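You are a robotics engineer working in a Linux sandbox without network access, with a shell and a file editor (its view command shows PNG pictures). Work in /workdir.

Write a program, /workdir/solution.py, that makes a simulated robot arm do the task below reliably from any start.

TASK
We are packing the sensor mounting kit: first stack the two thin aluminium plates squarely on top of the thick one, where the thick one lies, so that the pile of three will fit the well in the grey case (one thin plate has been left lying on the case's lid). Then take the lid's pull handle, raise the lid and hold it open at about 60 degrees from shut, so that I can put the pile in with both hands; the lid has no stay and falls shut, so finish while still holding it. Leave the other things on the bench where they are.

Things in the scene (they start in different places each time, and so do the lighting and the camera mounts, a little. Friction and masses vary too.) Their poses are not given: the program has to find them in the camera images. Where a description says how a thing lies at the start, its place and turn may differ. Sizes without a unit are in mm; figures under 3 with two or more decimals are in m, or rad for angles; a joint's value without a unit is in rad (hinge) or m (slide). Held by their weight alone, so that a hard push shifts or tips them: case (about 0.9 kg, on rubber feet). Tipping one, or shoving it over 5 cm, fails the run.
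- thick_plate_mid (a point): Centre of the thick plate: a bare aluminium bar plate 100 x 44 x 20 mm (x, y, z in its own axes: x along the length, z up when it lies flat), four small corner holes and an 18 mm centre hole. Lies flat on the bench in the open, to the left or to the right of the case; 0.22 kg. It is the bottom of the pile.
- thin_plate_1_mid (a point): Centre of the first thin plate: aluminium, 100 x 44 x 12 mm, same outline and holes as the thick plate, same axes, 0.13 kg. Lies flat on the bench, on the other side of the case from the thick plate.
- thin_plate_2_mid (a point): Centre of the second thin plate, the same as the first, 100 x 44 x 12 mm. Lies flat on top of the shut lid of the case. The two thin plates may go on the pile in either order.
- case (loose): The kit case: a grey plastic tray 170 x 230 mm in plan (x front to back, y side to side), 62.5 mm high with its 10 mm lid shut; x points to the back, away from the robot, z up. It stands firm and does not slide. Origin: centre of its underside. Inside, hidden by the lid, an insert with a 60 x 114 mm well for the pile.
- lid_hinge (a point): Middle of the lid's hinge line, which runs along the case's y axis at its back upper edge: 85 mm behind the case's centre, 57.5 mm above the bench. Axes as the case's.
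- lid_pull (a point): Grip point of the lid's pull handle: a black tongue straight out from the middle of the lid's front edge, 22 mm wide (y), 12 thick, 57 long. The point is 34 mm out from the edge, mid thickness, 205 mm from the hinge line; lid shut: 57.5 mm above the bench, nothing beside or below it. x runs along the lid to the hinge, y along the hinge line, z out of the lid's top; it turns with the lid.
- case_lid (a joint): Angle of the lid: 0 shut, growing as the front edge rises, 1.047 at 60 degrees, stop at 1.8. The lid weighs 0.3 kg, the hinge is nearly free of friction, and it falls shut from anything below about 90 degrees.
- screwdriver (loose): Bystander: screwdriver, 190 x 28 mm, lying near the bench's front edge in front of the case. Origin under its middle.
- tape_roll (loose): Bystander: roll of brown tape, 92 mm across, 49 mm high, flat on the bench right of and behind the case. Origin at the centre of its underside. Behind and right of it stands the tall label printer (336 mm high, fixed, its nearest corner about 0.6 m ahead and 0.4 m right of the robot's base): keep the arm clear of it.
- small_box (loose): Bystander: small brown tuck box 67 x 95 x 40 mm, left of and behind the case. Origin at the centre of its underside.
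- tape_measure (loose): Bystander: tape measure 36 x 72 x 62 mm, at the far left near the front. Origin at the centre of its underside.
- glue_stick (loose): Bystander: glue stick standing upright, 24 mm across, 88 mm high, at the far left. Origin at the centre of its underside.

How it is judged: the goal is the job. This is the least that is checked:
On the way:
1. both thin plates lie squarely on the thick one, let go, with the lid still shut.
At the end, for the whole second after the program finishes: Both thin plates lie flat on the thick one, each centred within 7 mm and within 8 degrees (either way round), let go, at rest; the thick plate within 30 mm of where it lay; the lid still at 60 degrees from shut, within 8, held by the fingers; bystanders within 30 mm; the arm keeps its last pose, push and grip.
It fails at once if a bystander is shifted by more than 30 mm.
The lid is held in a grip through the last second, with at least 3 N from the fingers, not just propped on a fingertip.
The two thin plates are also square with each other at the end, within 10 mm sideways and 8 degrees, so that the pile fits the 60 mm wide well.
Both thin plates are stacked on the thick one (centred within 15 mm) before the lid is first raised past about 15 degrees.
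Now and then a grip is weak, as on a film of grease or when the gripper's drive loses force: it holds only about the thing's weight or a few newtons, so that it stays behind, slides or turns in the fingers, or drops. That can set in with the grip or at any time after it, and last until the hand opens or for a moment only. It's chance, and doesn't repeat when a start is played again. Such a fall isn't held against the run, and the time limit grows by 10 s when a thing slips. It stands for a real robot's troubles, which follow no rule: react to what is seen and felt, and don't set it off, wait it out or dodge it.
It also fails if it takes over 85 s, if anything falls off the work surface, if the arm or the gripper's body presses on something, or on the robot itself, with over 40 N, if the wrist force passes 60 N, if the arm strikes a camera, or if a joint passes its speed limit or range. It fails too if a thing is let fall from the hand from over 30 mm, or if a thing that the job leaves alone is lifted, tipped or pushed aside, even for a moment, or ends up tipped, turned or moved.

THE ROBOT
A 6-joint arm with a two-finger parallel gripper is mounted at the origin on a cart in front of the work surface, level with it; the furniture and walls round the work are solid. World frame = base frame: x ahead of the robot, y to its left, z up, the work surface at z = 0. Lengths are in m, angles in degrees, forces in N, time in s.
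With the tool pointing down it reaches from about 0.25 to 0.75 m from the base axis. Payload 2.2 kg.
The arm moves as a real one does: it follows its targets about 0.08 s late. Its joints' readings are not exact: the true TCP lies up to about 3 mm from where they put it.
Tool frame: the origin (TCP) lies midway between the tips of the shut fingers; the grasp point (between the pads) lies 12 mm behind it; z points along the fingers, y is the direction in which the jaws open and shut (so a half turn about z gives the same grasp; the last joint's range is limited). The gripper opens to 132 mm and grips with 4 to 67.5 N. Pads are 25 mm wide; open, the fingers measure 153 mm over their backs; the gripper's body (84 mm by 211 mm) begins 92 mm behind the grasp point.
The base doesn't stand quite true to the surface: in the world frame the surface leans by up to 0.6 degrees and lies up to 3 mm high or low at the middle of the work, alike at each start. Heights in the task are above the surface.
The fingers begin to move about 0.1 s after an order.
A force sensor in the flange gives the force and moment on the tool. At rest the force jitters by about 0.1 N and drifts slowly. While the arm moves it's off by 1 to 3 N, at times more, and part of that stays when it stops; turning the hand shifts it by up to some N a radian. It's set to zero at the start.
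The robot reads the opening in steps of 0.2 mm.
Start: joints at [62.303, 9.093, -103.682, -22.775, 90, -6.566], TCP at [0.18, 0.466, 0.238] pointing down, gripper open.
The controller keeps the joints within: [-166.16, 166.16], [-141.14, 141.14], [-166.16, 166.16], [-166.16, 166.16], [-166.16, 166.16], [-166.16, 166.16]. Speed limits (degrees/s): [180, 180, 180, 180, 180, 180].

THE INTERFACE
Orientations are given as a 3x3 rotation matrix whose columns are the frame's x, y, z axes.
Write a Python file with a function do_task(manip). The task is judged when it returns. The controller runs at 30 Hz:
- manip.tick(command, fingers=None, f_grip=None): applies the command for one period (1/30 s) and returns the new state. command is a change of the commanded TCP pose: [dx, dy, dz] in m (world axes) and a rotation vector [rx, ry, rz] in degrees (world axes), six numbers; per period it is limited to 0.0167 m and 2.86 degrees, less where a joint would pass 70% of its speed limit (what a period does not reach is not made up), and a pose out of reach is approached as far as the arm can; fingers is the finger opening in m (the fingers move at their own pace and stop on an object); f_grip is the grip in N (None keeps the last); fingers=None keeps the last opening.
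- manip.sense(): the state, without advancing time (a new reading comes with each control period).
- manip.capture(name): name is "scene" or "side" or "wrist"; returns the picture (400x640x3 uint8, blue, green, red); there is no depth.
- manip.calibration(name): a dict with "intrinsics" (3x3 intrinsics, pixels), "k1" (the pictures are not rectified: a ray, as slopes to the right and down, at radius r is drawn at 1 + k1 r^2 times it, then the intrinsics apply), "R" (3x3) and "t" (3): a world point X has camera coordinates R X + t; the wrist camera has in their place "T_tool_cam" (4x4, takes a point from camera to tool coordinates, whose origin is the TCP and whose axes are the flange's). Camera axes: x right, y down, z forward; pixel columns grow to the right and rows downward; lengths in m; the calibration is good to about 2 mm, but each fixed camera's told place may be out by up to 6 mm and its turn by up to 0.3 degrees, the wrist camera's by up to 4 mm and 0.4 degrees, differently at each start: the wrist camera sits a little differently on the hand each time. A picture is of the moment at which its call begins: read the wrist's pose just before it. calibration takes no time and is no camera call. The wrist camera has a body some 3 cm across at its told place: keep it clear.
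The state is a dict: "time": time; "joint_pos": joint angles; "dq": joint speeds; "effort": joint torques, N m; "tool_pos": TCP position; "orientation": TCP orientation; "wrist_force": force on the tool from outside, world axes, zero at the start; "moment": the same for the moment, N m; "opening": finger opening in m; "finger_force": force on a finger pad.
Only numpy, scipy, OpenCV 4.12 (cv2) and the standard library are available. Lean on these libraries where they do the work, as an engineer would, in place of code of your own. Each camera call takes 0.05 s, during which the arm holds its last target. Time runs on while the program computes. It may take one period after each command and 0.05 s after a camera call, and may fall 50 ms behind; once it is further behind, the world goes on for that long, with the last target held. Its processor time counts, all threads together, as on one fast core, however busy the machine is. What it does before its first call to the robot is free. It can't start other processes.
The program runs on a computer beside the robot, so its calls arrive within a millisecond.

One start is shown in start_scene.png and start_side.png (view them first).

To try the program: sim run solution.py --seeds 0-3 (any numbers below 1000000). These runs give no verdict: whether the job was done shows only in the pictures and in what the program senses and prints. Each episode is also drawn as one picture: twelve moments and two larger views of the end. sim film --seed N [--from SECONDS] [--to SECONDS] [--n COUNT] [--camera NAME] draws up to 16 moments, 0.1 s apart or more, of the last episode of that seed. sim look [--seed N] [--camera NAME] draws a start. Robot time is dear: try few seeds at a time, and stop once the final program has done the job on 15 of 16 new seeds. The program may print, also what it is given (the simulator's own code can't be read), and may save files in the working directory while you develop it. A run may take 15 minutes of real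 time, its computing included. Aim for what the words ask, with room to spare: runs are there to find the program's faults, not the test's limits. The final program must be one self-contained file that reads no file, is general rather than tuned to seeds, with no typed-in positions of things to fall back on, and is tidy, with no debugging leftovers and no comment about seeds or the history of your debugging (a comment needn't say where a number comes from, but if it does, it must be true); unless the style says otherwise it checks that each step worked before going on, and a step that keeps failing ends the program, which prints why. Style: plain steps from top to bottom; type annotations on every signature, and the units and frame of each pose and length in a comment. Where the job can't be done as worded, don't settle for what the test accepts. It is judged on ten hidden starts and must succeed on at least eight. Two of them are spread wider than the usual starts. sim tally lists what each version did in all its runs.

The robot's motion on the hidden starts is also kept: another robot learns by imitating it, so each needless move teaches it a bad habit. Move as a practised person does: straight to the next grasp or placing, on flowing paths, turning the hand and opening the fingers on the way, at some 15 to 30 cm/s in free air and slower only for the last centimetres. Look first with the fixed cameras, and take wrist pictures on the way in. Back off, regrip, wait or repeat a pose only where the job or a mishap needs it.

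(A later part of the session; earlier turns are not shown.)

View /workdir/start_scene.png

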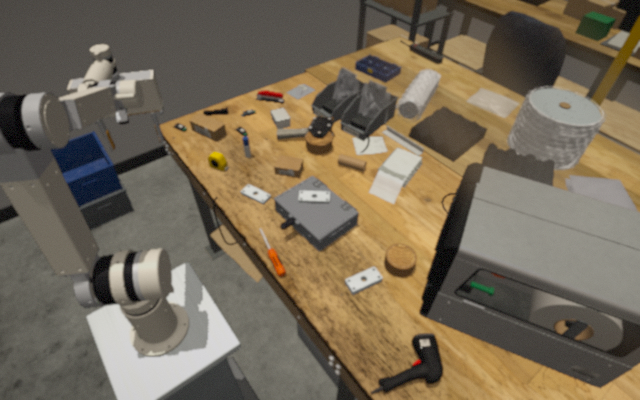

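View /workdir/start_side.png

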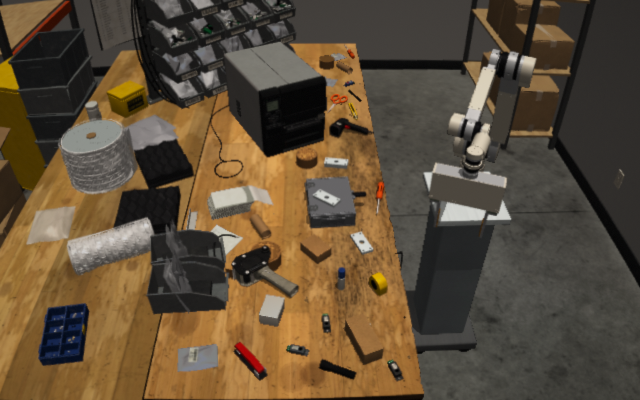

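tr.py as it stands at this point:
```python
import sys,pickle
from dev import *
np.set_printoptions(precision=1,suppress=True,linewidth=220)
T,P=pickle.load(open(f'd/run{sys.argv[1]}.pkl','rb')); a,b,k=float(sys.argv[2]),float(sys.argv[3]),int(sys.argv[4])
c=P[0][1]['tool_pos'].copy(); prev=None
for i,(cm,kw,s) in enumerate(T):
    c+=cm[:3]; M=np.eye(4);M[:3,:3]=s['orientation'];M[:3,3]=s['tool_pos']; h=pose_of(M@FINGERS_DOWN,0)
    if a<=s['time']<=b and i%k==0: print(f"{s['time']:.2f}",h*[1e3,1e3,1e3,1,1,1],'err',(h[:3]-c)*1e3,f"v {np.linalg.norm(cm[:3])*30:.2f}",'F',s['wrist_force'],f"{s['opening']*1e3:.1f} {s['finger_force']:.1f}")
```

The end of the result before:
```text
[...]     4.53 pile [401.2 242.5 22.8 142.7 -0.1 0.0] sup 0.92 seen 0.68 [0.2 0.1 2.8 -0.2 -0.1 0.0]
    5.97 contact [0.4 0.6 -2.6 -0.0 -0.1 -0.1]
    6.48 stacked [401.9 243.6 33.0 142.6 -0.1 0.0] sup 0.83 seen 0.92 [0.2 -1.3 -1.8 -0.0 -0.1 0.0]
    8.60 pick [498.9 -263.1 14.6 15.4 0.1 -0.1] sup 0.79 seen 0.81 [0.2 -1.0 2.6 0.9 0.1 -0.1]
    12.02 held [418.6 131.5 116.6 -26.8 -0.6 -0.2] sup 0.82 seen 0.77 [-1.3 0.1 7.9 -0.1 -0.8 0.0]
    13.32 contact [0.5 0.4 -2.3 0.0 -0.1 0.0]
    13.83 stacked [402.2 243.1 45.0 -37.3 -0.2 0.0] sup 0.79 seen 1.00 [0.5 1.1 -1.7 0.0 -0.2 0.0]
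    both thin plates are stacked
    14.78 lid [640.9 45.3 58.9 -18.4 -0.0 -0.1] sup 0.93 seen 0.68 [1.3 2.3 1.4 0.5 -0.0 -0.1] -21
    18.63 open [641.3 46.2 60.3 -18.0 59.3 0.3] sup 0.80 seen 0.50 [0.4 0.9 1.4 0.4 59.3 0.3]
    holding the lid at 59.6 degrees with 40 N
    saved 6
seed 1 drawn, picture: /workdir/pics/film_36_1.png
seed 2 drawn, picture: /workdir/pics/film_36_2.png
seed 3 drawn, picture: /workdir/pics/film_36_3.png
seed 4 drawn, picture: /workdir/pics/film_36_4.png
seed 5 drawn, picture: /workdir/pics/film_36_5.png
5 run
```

```bash
cd /workdir; python3 tr.py 5 10.7 13.4 1; sim film --seed 3 --from 10.5 --to 13.5 --n 12 --camera wrist
```

```text
10.72 [ 455.4 -321.1   22.7   69.9    0.    -0.1] err [-0.8 -2.5  9.8] v 0.07 F [ 0.4 -0.2 -1.4] 66.0 0.0
10.75 [ 455.5 -321.2   19.8   69.9    0.    -0.1] err [-0.7 -2.6  8.7] v 0.06 F [ 0.2 -0.  -1.2] 66.0 0.0
10.78 [ 455.6 -321.2   17.2   69.9    0.    -0.1] err [-0.5 -2.5  7.7] v 0.05 F [-0.5  0.3 -0.8] 66.0 0.0
10.82 [ 455.6 -321.1   14.9   69.9   -0.    -0.1] err [-0.5 -2.5  6.6] v 0.03 F [-0.1  0.2 -0.1] 66.0 0.0
10.85 [ 455.6 -321.    13.    69.9   -0.    -0.1] err [-0.6 -2.3  5.4] v 0.02 F [ 0.5  0.3 -0.8] 66.0 0.0
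10.88 [ 455.5 -320.8   11.4   69.9   -0.    -0.1] err [-0.6 -2.2  4.3] v 0.01 F [-0.3 -0.4 -0.8] 66.0 0.0
10.92 [ 455.5 -320.5   10.2   69.9   -0.    -0.1] err [-0.6 -1.8  3.3] v 0.01 F [-0.4 -0.6 -0.4] 66.0 0.0
10.95 [ 455.6 -320.1    9.3   70.    -0.1   -0. ] err [-0.5 -1.5  2.5] v 0.00 F [-0.2  0.2 -0.8] 66.0 0.0
10.98 [ 455.8 -319.8    8.8   70.    -0.1   -0. ] err [-0.4 -1.1  2. ] v 0.00 F [ 0.1 -0.2 -0.5] 62.7 0.0
11.02 [ 455.9 -319.5    8.5   70.    -0.1   -0. ] err [-0.2 -0.9  1.8] v 0.00 F [ 0.  -0.2 -0.3] 56.4 0.0
11.05 [ 456.1 -319.3    8.4   70.1   -0.1   -0.1] err [-0.1 -0.7  1.7] v 0.00 F [-0.1 -0.1 -0.1] 48.5 0.0
11.08 [ 456.2 -319.2    8.4   70.1   -0.1   -0.1] err [ 0.1 -0.5  1.7] v 0.00 F [ 0.9 -0.9 -0.6] 43.4 40.0
11.12 [ 456.3 -319.     8.4   70.1   -0.1   -0.1] err [ 0.2 -0.4  1.6] v 0.00 F [ 0.2 -0.5 -0.1] 43.4 40.0
11.15 [ 456.4 -318.9    8.4   70.1   -0.1   -0.1] err [ 0.2 -0.3  1.3] v 0.01 F [ 0.  -0.8 -0. ] 43.4 40.0
11.18 [ 456.4 -318.9    8.4   70.1   -0.1   -0.1] err [ 0.3 -0.2  0.7] v 0.02 F [-0.  -0.2  0.1] 43.4 40.0
11.22 [ 456.5 -318.8    8.4   70.2   -0.1   -0.1] err [ 0.3 -0.2 -0.6] v 0.04 F [-0.4 -0.6 -0.1] 43.4 40.0
11.25 [ 456.5 -318.7    8.4   70.2   -0.1   -0.1] err [ 0.4 -0.1 -2.8] v 0.06 F [-0.5 -0.4  0.1] 43.4 40.0
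11.28 [ 456.5 -318.6    8.4   70.2   -0.1   -0.1] err [ 0.3  0.  -5.9] v 0.09 F [ 0.8 -1.2 -1.6] 43.7 16.8
11.32 [ 455.9 -318.     8.8   70.2   -0.2    0.1] err [-0.3  0.6 -9.7] v 0.13 F [-0.2 -0.7 -2.5] 43.9 6.0
11.35 [ 455.  -317.2   10.2   70.2   -0.2    0.3] err [ -1.1   1.4 -13.5] v 0.16 F [ 0.1  0.1 -2.4] 43.9 4.3
11.38 [ 454.3 -316.5   13.1   70.2   -0.3    0.5] err [ -1.8   2.1 -16.6] v 0.18 F [ 1.  -0.3 -2. ] 43.2 2.6
11.42 [ 453.7 -315.9   17.3   70.2   -0.3    0.6] err [ -2.5   2.8 -19.1] v 0.20 F [ 0.4 -0.3 -1.6] 26.4 0.0
11.45 [ 453.  -315.2   22.4   70.2   -0.4    0.7] err [ -3.2   3.4 -14. ] v 0.00 F [-1.6  0.6 -1.1] 13.0 0.0
11.48 [ 453.  -315.2   27.7   70.2   -0.4    0.6] err [-3.1  3.4 -8.7] v 0.00 F [-1.8  0.6  0.4] 6.4 0.0
11.52 [ 453.9 -315.9   31.9   70.2   -0.3    0.4] err [-2.3  2.8 -4.5] v 0.00 F [-0.1  0.4  1.4] 3.3 0.0
11.55 [ 454.7 -316.6   34.4   70.2   -0.2    0.2] err [-1.4  2.1 -2. ] v 0.00 F [ 0.  -0.3  1.4] 6.4 0.0
11.58 [ 455.1 -316.9   35.4   70.2   -0.2    0.1] err [-1.   1.7 -1. ] v 0.00 F [-0.3 -0.1  0.8] 12.9 0.0
11.62 [ 455.2 -317.    35.4   70.2   -0.2    0.1] err [-1.   1.7 -1. ] v 0.00 F [ 0.  -0.4 -0.2] 20.8 0.0
11.65 [ 455.1 -316.9   35.4   70.2   -0.2    0.2] err [-1.1  1.7 -1. ] v 0.00 F [-0.2 -0.1 -0.4] 29.4 0.0
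11.68 [ 455.  -316.9   35.3   70.2   -0.2    0.2] err [-1.1  1.8 -1.1] v 0.00 F [-0.4 -0.  -1. ] 38.4 0.0
11.72 [ 455.1 -316.9   35.4   70.2   -0.2    0.2] err [-1.   1.7 -1. ] v 0.00 F [-0.3  0.3 -0.6] 47.7 0.0
11.75 [ 455.3 -317.    35.5   70.2   -0.2    0.2] err [-0.9  1.6 -0.9] v 0.00 F [-0.3 -0.2 -0.8] 56.4 0.0
11.78 [ 455.4 -317.2   35.6   70.2   -0.2    0.2] err [-0.7  1.5 -0.8] v 0.00 F [-0.7 -0.3 -0.6] 61.2 0.0
11.82 [ 455.6 -317.3   35.8   70.2   -0.2    0.1] err [-0.6  1.3 -0.6] v 0.00 F [-0.4 -0.2 -0.9] 63.7 0.0
11.85 [ 455.7 -317.4   35.9   70.2   -0.2    0.1] err [-0.5  1.2 -0.5] v 0.00 F [-0.2 -0.1 -0.8] 64.8 0.0
11.88 [ 455.8 -317.5   35.9   70.2   -0.2    0.1] err [-0.4  1.2 -0.4] v 0.00 F [-0.   0.1 -0.4] 65.3 0.0
11.92 [ 455.8 -317.5   36.    70.2   -0.2    0.1] err [-0.3  1.1 -0.4] v 0.00 F [ 0.1  0.  -0.6] 65.7 0.0
11.95 [ 455.9 -317.6   36.1   70.2   -0.2    0.1] err [-0.2  1.  -0.3] v 0.00 F [ 0.1  0.  -0.9] 65.8 0.0
12.12 [ 456.1 -317.8   36.4   70.2   -0.2    0.1] err [-0.   0.9  0. ] v 0.00 F [-0.2  0.1 -0.6] 66.0 0.0
12.16 [ 456.2 -317.8   36.6   70.2   -0.1    0.1] err [0.1 0.7 0.5] v 0.01 F [-0.1 -0.1 -0.8] 66.0 0.0
12.19 [ 456.2 -317.9   36.8   70.2   -0.1    0. ] err [0.4 0.6 1.2] v 0.02 F [-0.   0.  -0.3] 66.0 0.0
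12.22 [ 456.2 -317.9   36.8   70.2   -0.1    0. ] err [0.8 0.4 2.2] v 0.03 F [-0.2  0.1 -0.4] 66.0 0.0
12.26 [ 456.2 -317.9   36.8   70.2   -0.1    0. ] err [1.4 0.1 3.7] v 0.05 F [ 0.2  0.1 -0.3] 66.0 0.0
12.29 [ 456.4 -318.    36.9   70.2   -0.1   -0. ] err [ 2.2 -0.4  5.8] v 0.06 F [-0.6  0.6 -1.4] 66.0 0.0
12.32 [ 457.2 -318.7   37.6   70.2   -0.    -0.2] err [ 3.7 -1.5  9. ] v 0.08 F [ 0.1 -0.2  0.2] 66.0 0.0
12.36 [ 457.9 -319.4   37.8   70.2    0.1   -0.5] err [ 5.3 -2.6 12. ] v 0.09 F [ 0.5 -0.3  1.1] 66.0 0.0
12.39 [ 458.1 -319.5   36.7   70.2    0.2   -0.7] err [ 6.  -3.1 13.9] v 0.09 F [0.4 0.1 1.8] 66.0 0.0
12.43 [ 457.4 -318.9   34.    70.2    0.2   -0.7] err [ 5.9 -2.8 14.4] v 0.09 F [ 0.4 -0.6  0.7] 66.0 0.0
12.46 [ 456.3 -317.9   30.3   70.2    0.1   -0.6] err [ 5.2 -2.  13.7] v 0.09 F [ 0.  -0.4 -0.1] 66.0 0.0
12.49 [ 455.  -316.8   26.1   70.2    0.1   -0.5] err [ 4.1 -1.  12.2] v 0.08 F [ 0.5 -0.  -0. ] 66.0 0.0
12.53 [ 453.8 -315.8   21.9   70.2    0.    -0.3] err [ 3.  -0.1 10.4] v 0.07 F [-0.4 -0.4  0.2] 66.0 0.0
12.56 [ 452.9 -315.1   18.    70.2   -0.1   -0.2] err [2.2 0.7 8.5] v 0.06 F [ 0.6  0.  -0.5] 66.0 0.0
12.59 [ 452.4 -314.6   14.6   70.2   -0.1   -0.1] err [1.6 1.2 6.7] v 0.05 F [-0.5  0.4 -1.6] 66.0 0.0
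12.62 [ 452.  -314.3   11.8   70.2   -0.1   -0. ] err [1.3 1.5 5.1] v 0.04 F [-0.3 -0.7 -0.9] 66.0 0.0
12.66 [ 451.9 -314.2    9.6   70.2   -0.1    0. ] err [1.1 1.6 3.8] v 0.03 F [-0.3 -0.3 -0.5] 66.0 0.0
12.69 [ 451.9 -314.1    8.    70.2   -0.1    0. ] err [1.1 1.6 2.8] v 0.02 F [-0.3  0.2 -0.3] 66.0 0.0
12.72 [ 451.9 -314.1    6.8   70.2   -0.1    0. ] err [1.1 1.6 1.9] v 0.01 F [ 0.1  0.2 -0.5] 66.0 0.0
12.76 [ 451.9 -314.1    6.1   70.2   -0.1    0. ] err [1.1 1.6 1.3] v 0.00 F [-0.4 -0.2 -0.5] 66.0 0.0
12.79 [ 451.9 -314.2    5.7   70.2   -0.1    0. ] err [1.1 1.6 1. ] v 0.00 F [-0.2 -0.1  0.1] 66.0 0.0
12.82 [ 452.  -314.2    5.6   70.2   -0.1   -0. ] err [1.2 1.5 0.9] v 0.00 F [-0.2 -0.1 -0.1] 62.7 0.0
12.86 [ 452.  -314.2    5.6   70.2   -0.1   -0. ] err [1.2 1.5 0.9] v 0.00 F [-0.3  0.  -0.1] 56.4 0.0
12.89 [ 452.  -314.3    5.7   70.2   -0.1   -0. ] err [1.3 1.5 0.9] v 0.00 F [-0.3 -0.2 -0.1] 48.5 0.0
12.93 [ 452.1 -314.3    5.6   70.2   -0.1   -0. ] err [1.3 1.5 0.9] v 0.00 F [ 0.6 -1.5 -0.6] 43.6 40.0
12.96 [ 452.  -314.2    5.6   70.2   -0.1   -0. ] err [1.3 1.5 0.9] v 0.00 F [ 0.2 -0.1  0.1] 43.6 40.0
12.99 [ 452.  -314.2    5.6   70.2   -0.1   -0. ] err [1.3 1.5 0.6] v 0.01 F [ 0.2 -0.2 -0.1] 43.6 40.0
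13.03 [ 452.  -314.2    5.6   70.2   -0.1   -0. ] err [ 1.2  1.5 -0.1] v 0.02 F [ 0.4 -0.3 -0.1] 43.6 40.0
13.06 [ 452.  -314.2    5.6   70.2   -0.1   -0. ] err [ 1.2  1.5 -1.4] v 0.04 F [0.3 0.5 0.2] 43.6 40.0
13.09 [ 451.9 -314.4    5.6   70.2   -0.1   -0. ] err [ 1.1  1.3 -3.5] v 0.06 F [0.1 0.3 0.4] 43.6 40.0
13.12 [ 451.6 -314.5    5.7   70.2   -0.1    0. ] err [ 0.8  1.3 -6.6] v 0.09 F [-0.2 -0.8 -2.2] 43.6 40.0
13.16 [ 450.8 -314.2    6.3   70.2   -0.2    0.2] err [  0.1   1.6 -10.2] v 0.13 F [ 0.2 -0.2 -3.3] 43.6 40.0
13.19 [ 449.9 -313.6    8.    70.1   -0.3    0.3] err [ -0.9   2.1 -13.6] v 0.16 F [ 0.1 -0.3 -4.3] 43.6 40.0
13.22 [ 449.1 -313.2   11.1   70.1   -0.3    0.5] err [ -1.7   2.6 -16.6] v 0.18 F [-0.7 -0.4 -3.4] 43.6 40.0
13.26 [ 448.4 -312.7   15.4   70.1   -0.4    0.6] err [ -2.4   3.  -19. ] v 0.20 F [-1.  -1.2 -4. ] 43.6 40.0
13.29 [ 447.7 -312.1   20.5   70.1   -0.4    0.7] err [ -3.1   3.6 -21. ] v 0.21 F [-1.1 -1.1 -3. ] 43.6 40.0
13.32 [ 447.  -311.6   26.3   70.1   -0.4    0.8] err [ -3.8   4.1 -22.4] v 0.22 F [-0.8 -0.1 -2.2] 43.6 40.0
13.36 [ 446.7 -311.3   33.    70.1   -0.4    0.8] err [ -4.1   4.4 -23.1] v 0.22 F [-0.2 -0.1 -1.7] 43.6 40.0
13.39 [ 446.8 -311.4   40.3   70.1   -0.4    0.8] err [ -4.    4.3 -23.1] v 0.22 F [-0.7 -0.4 -2.2] 43.6 40.0
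picture: /workdir/pics/part_0_3.png
```

View /workdir/pics/part_0_3.png

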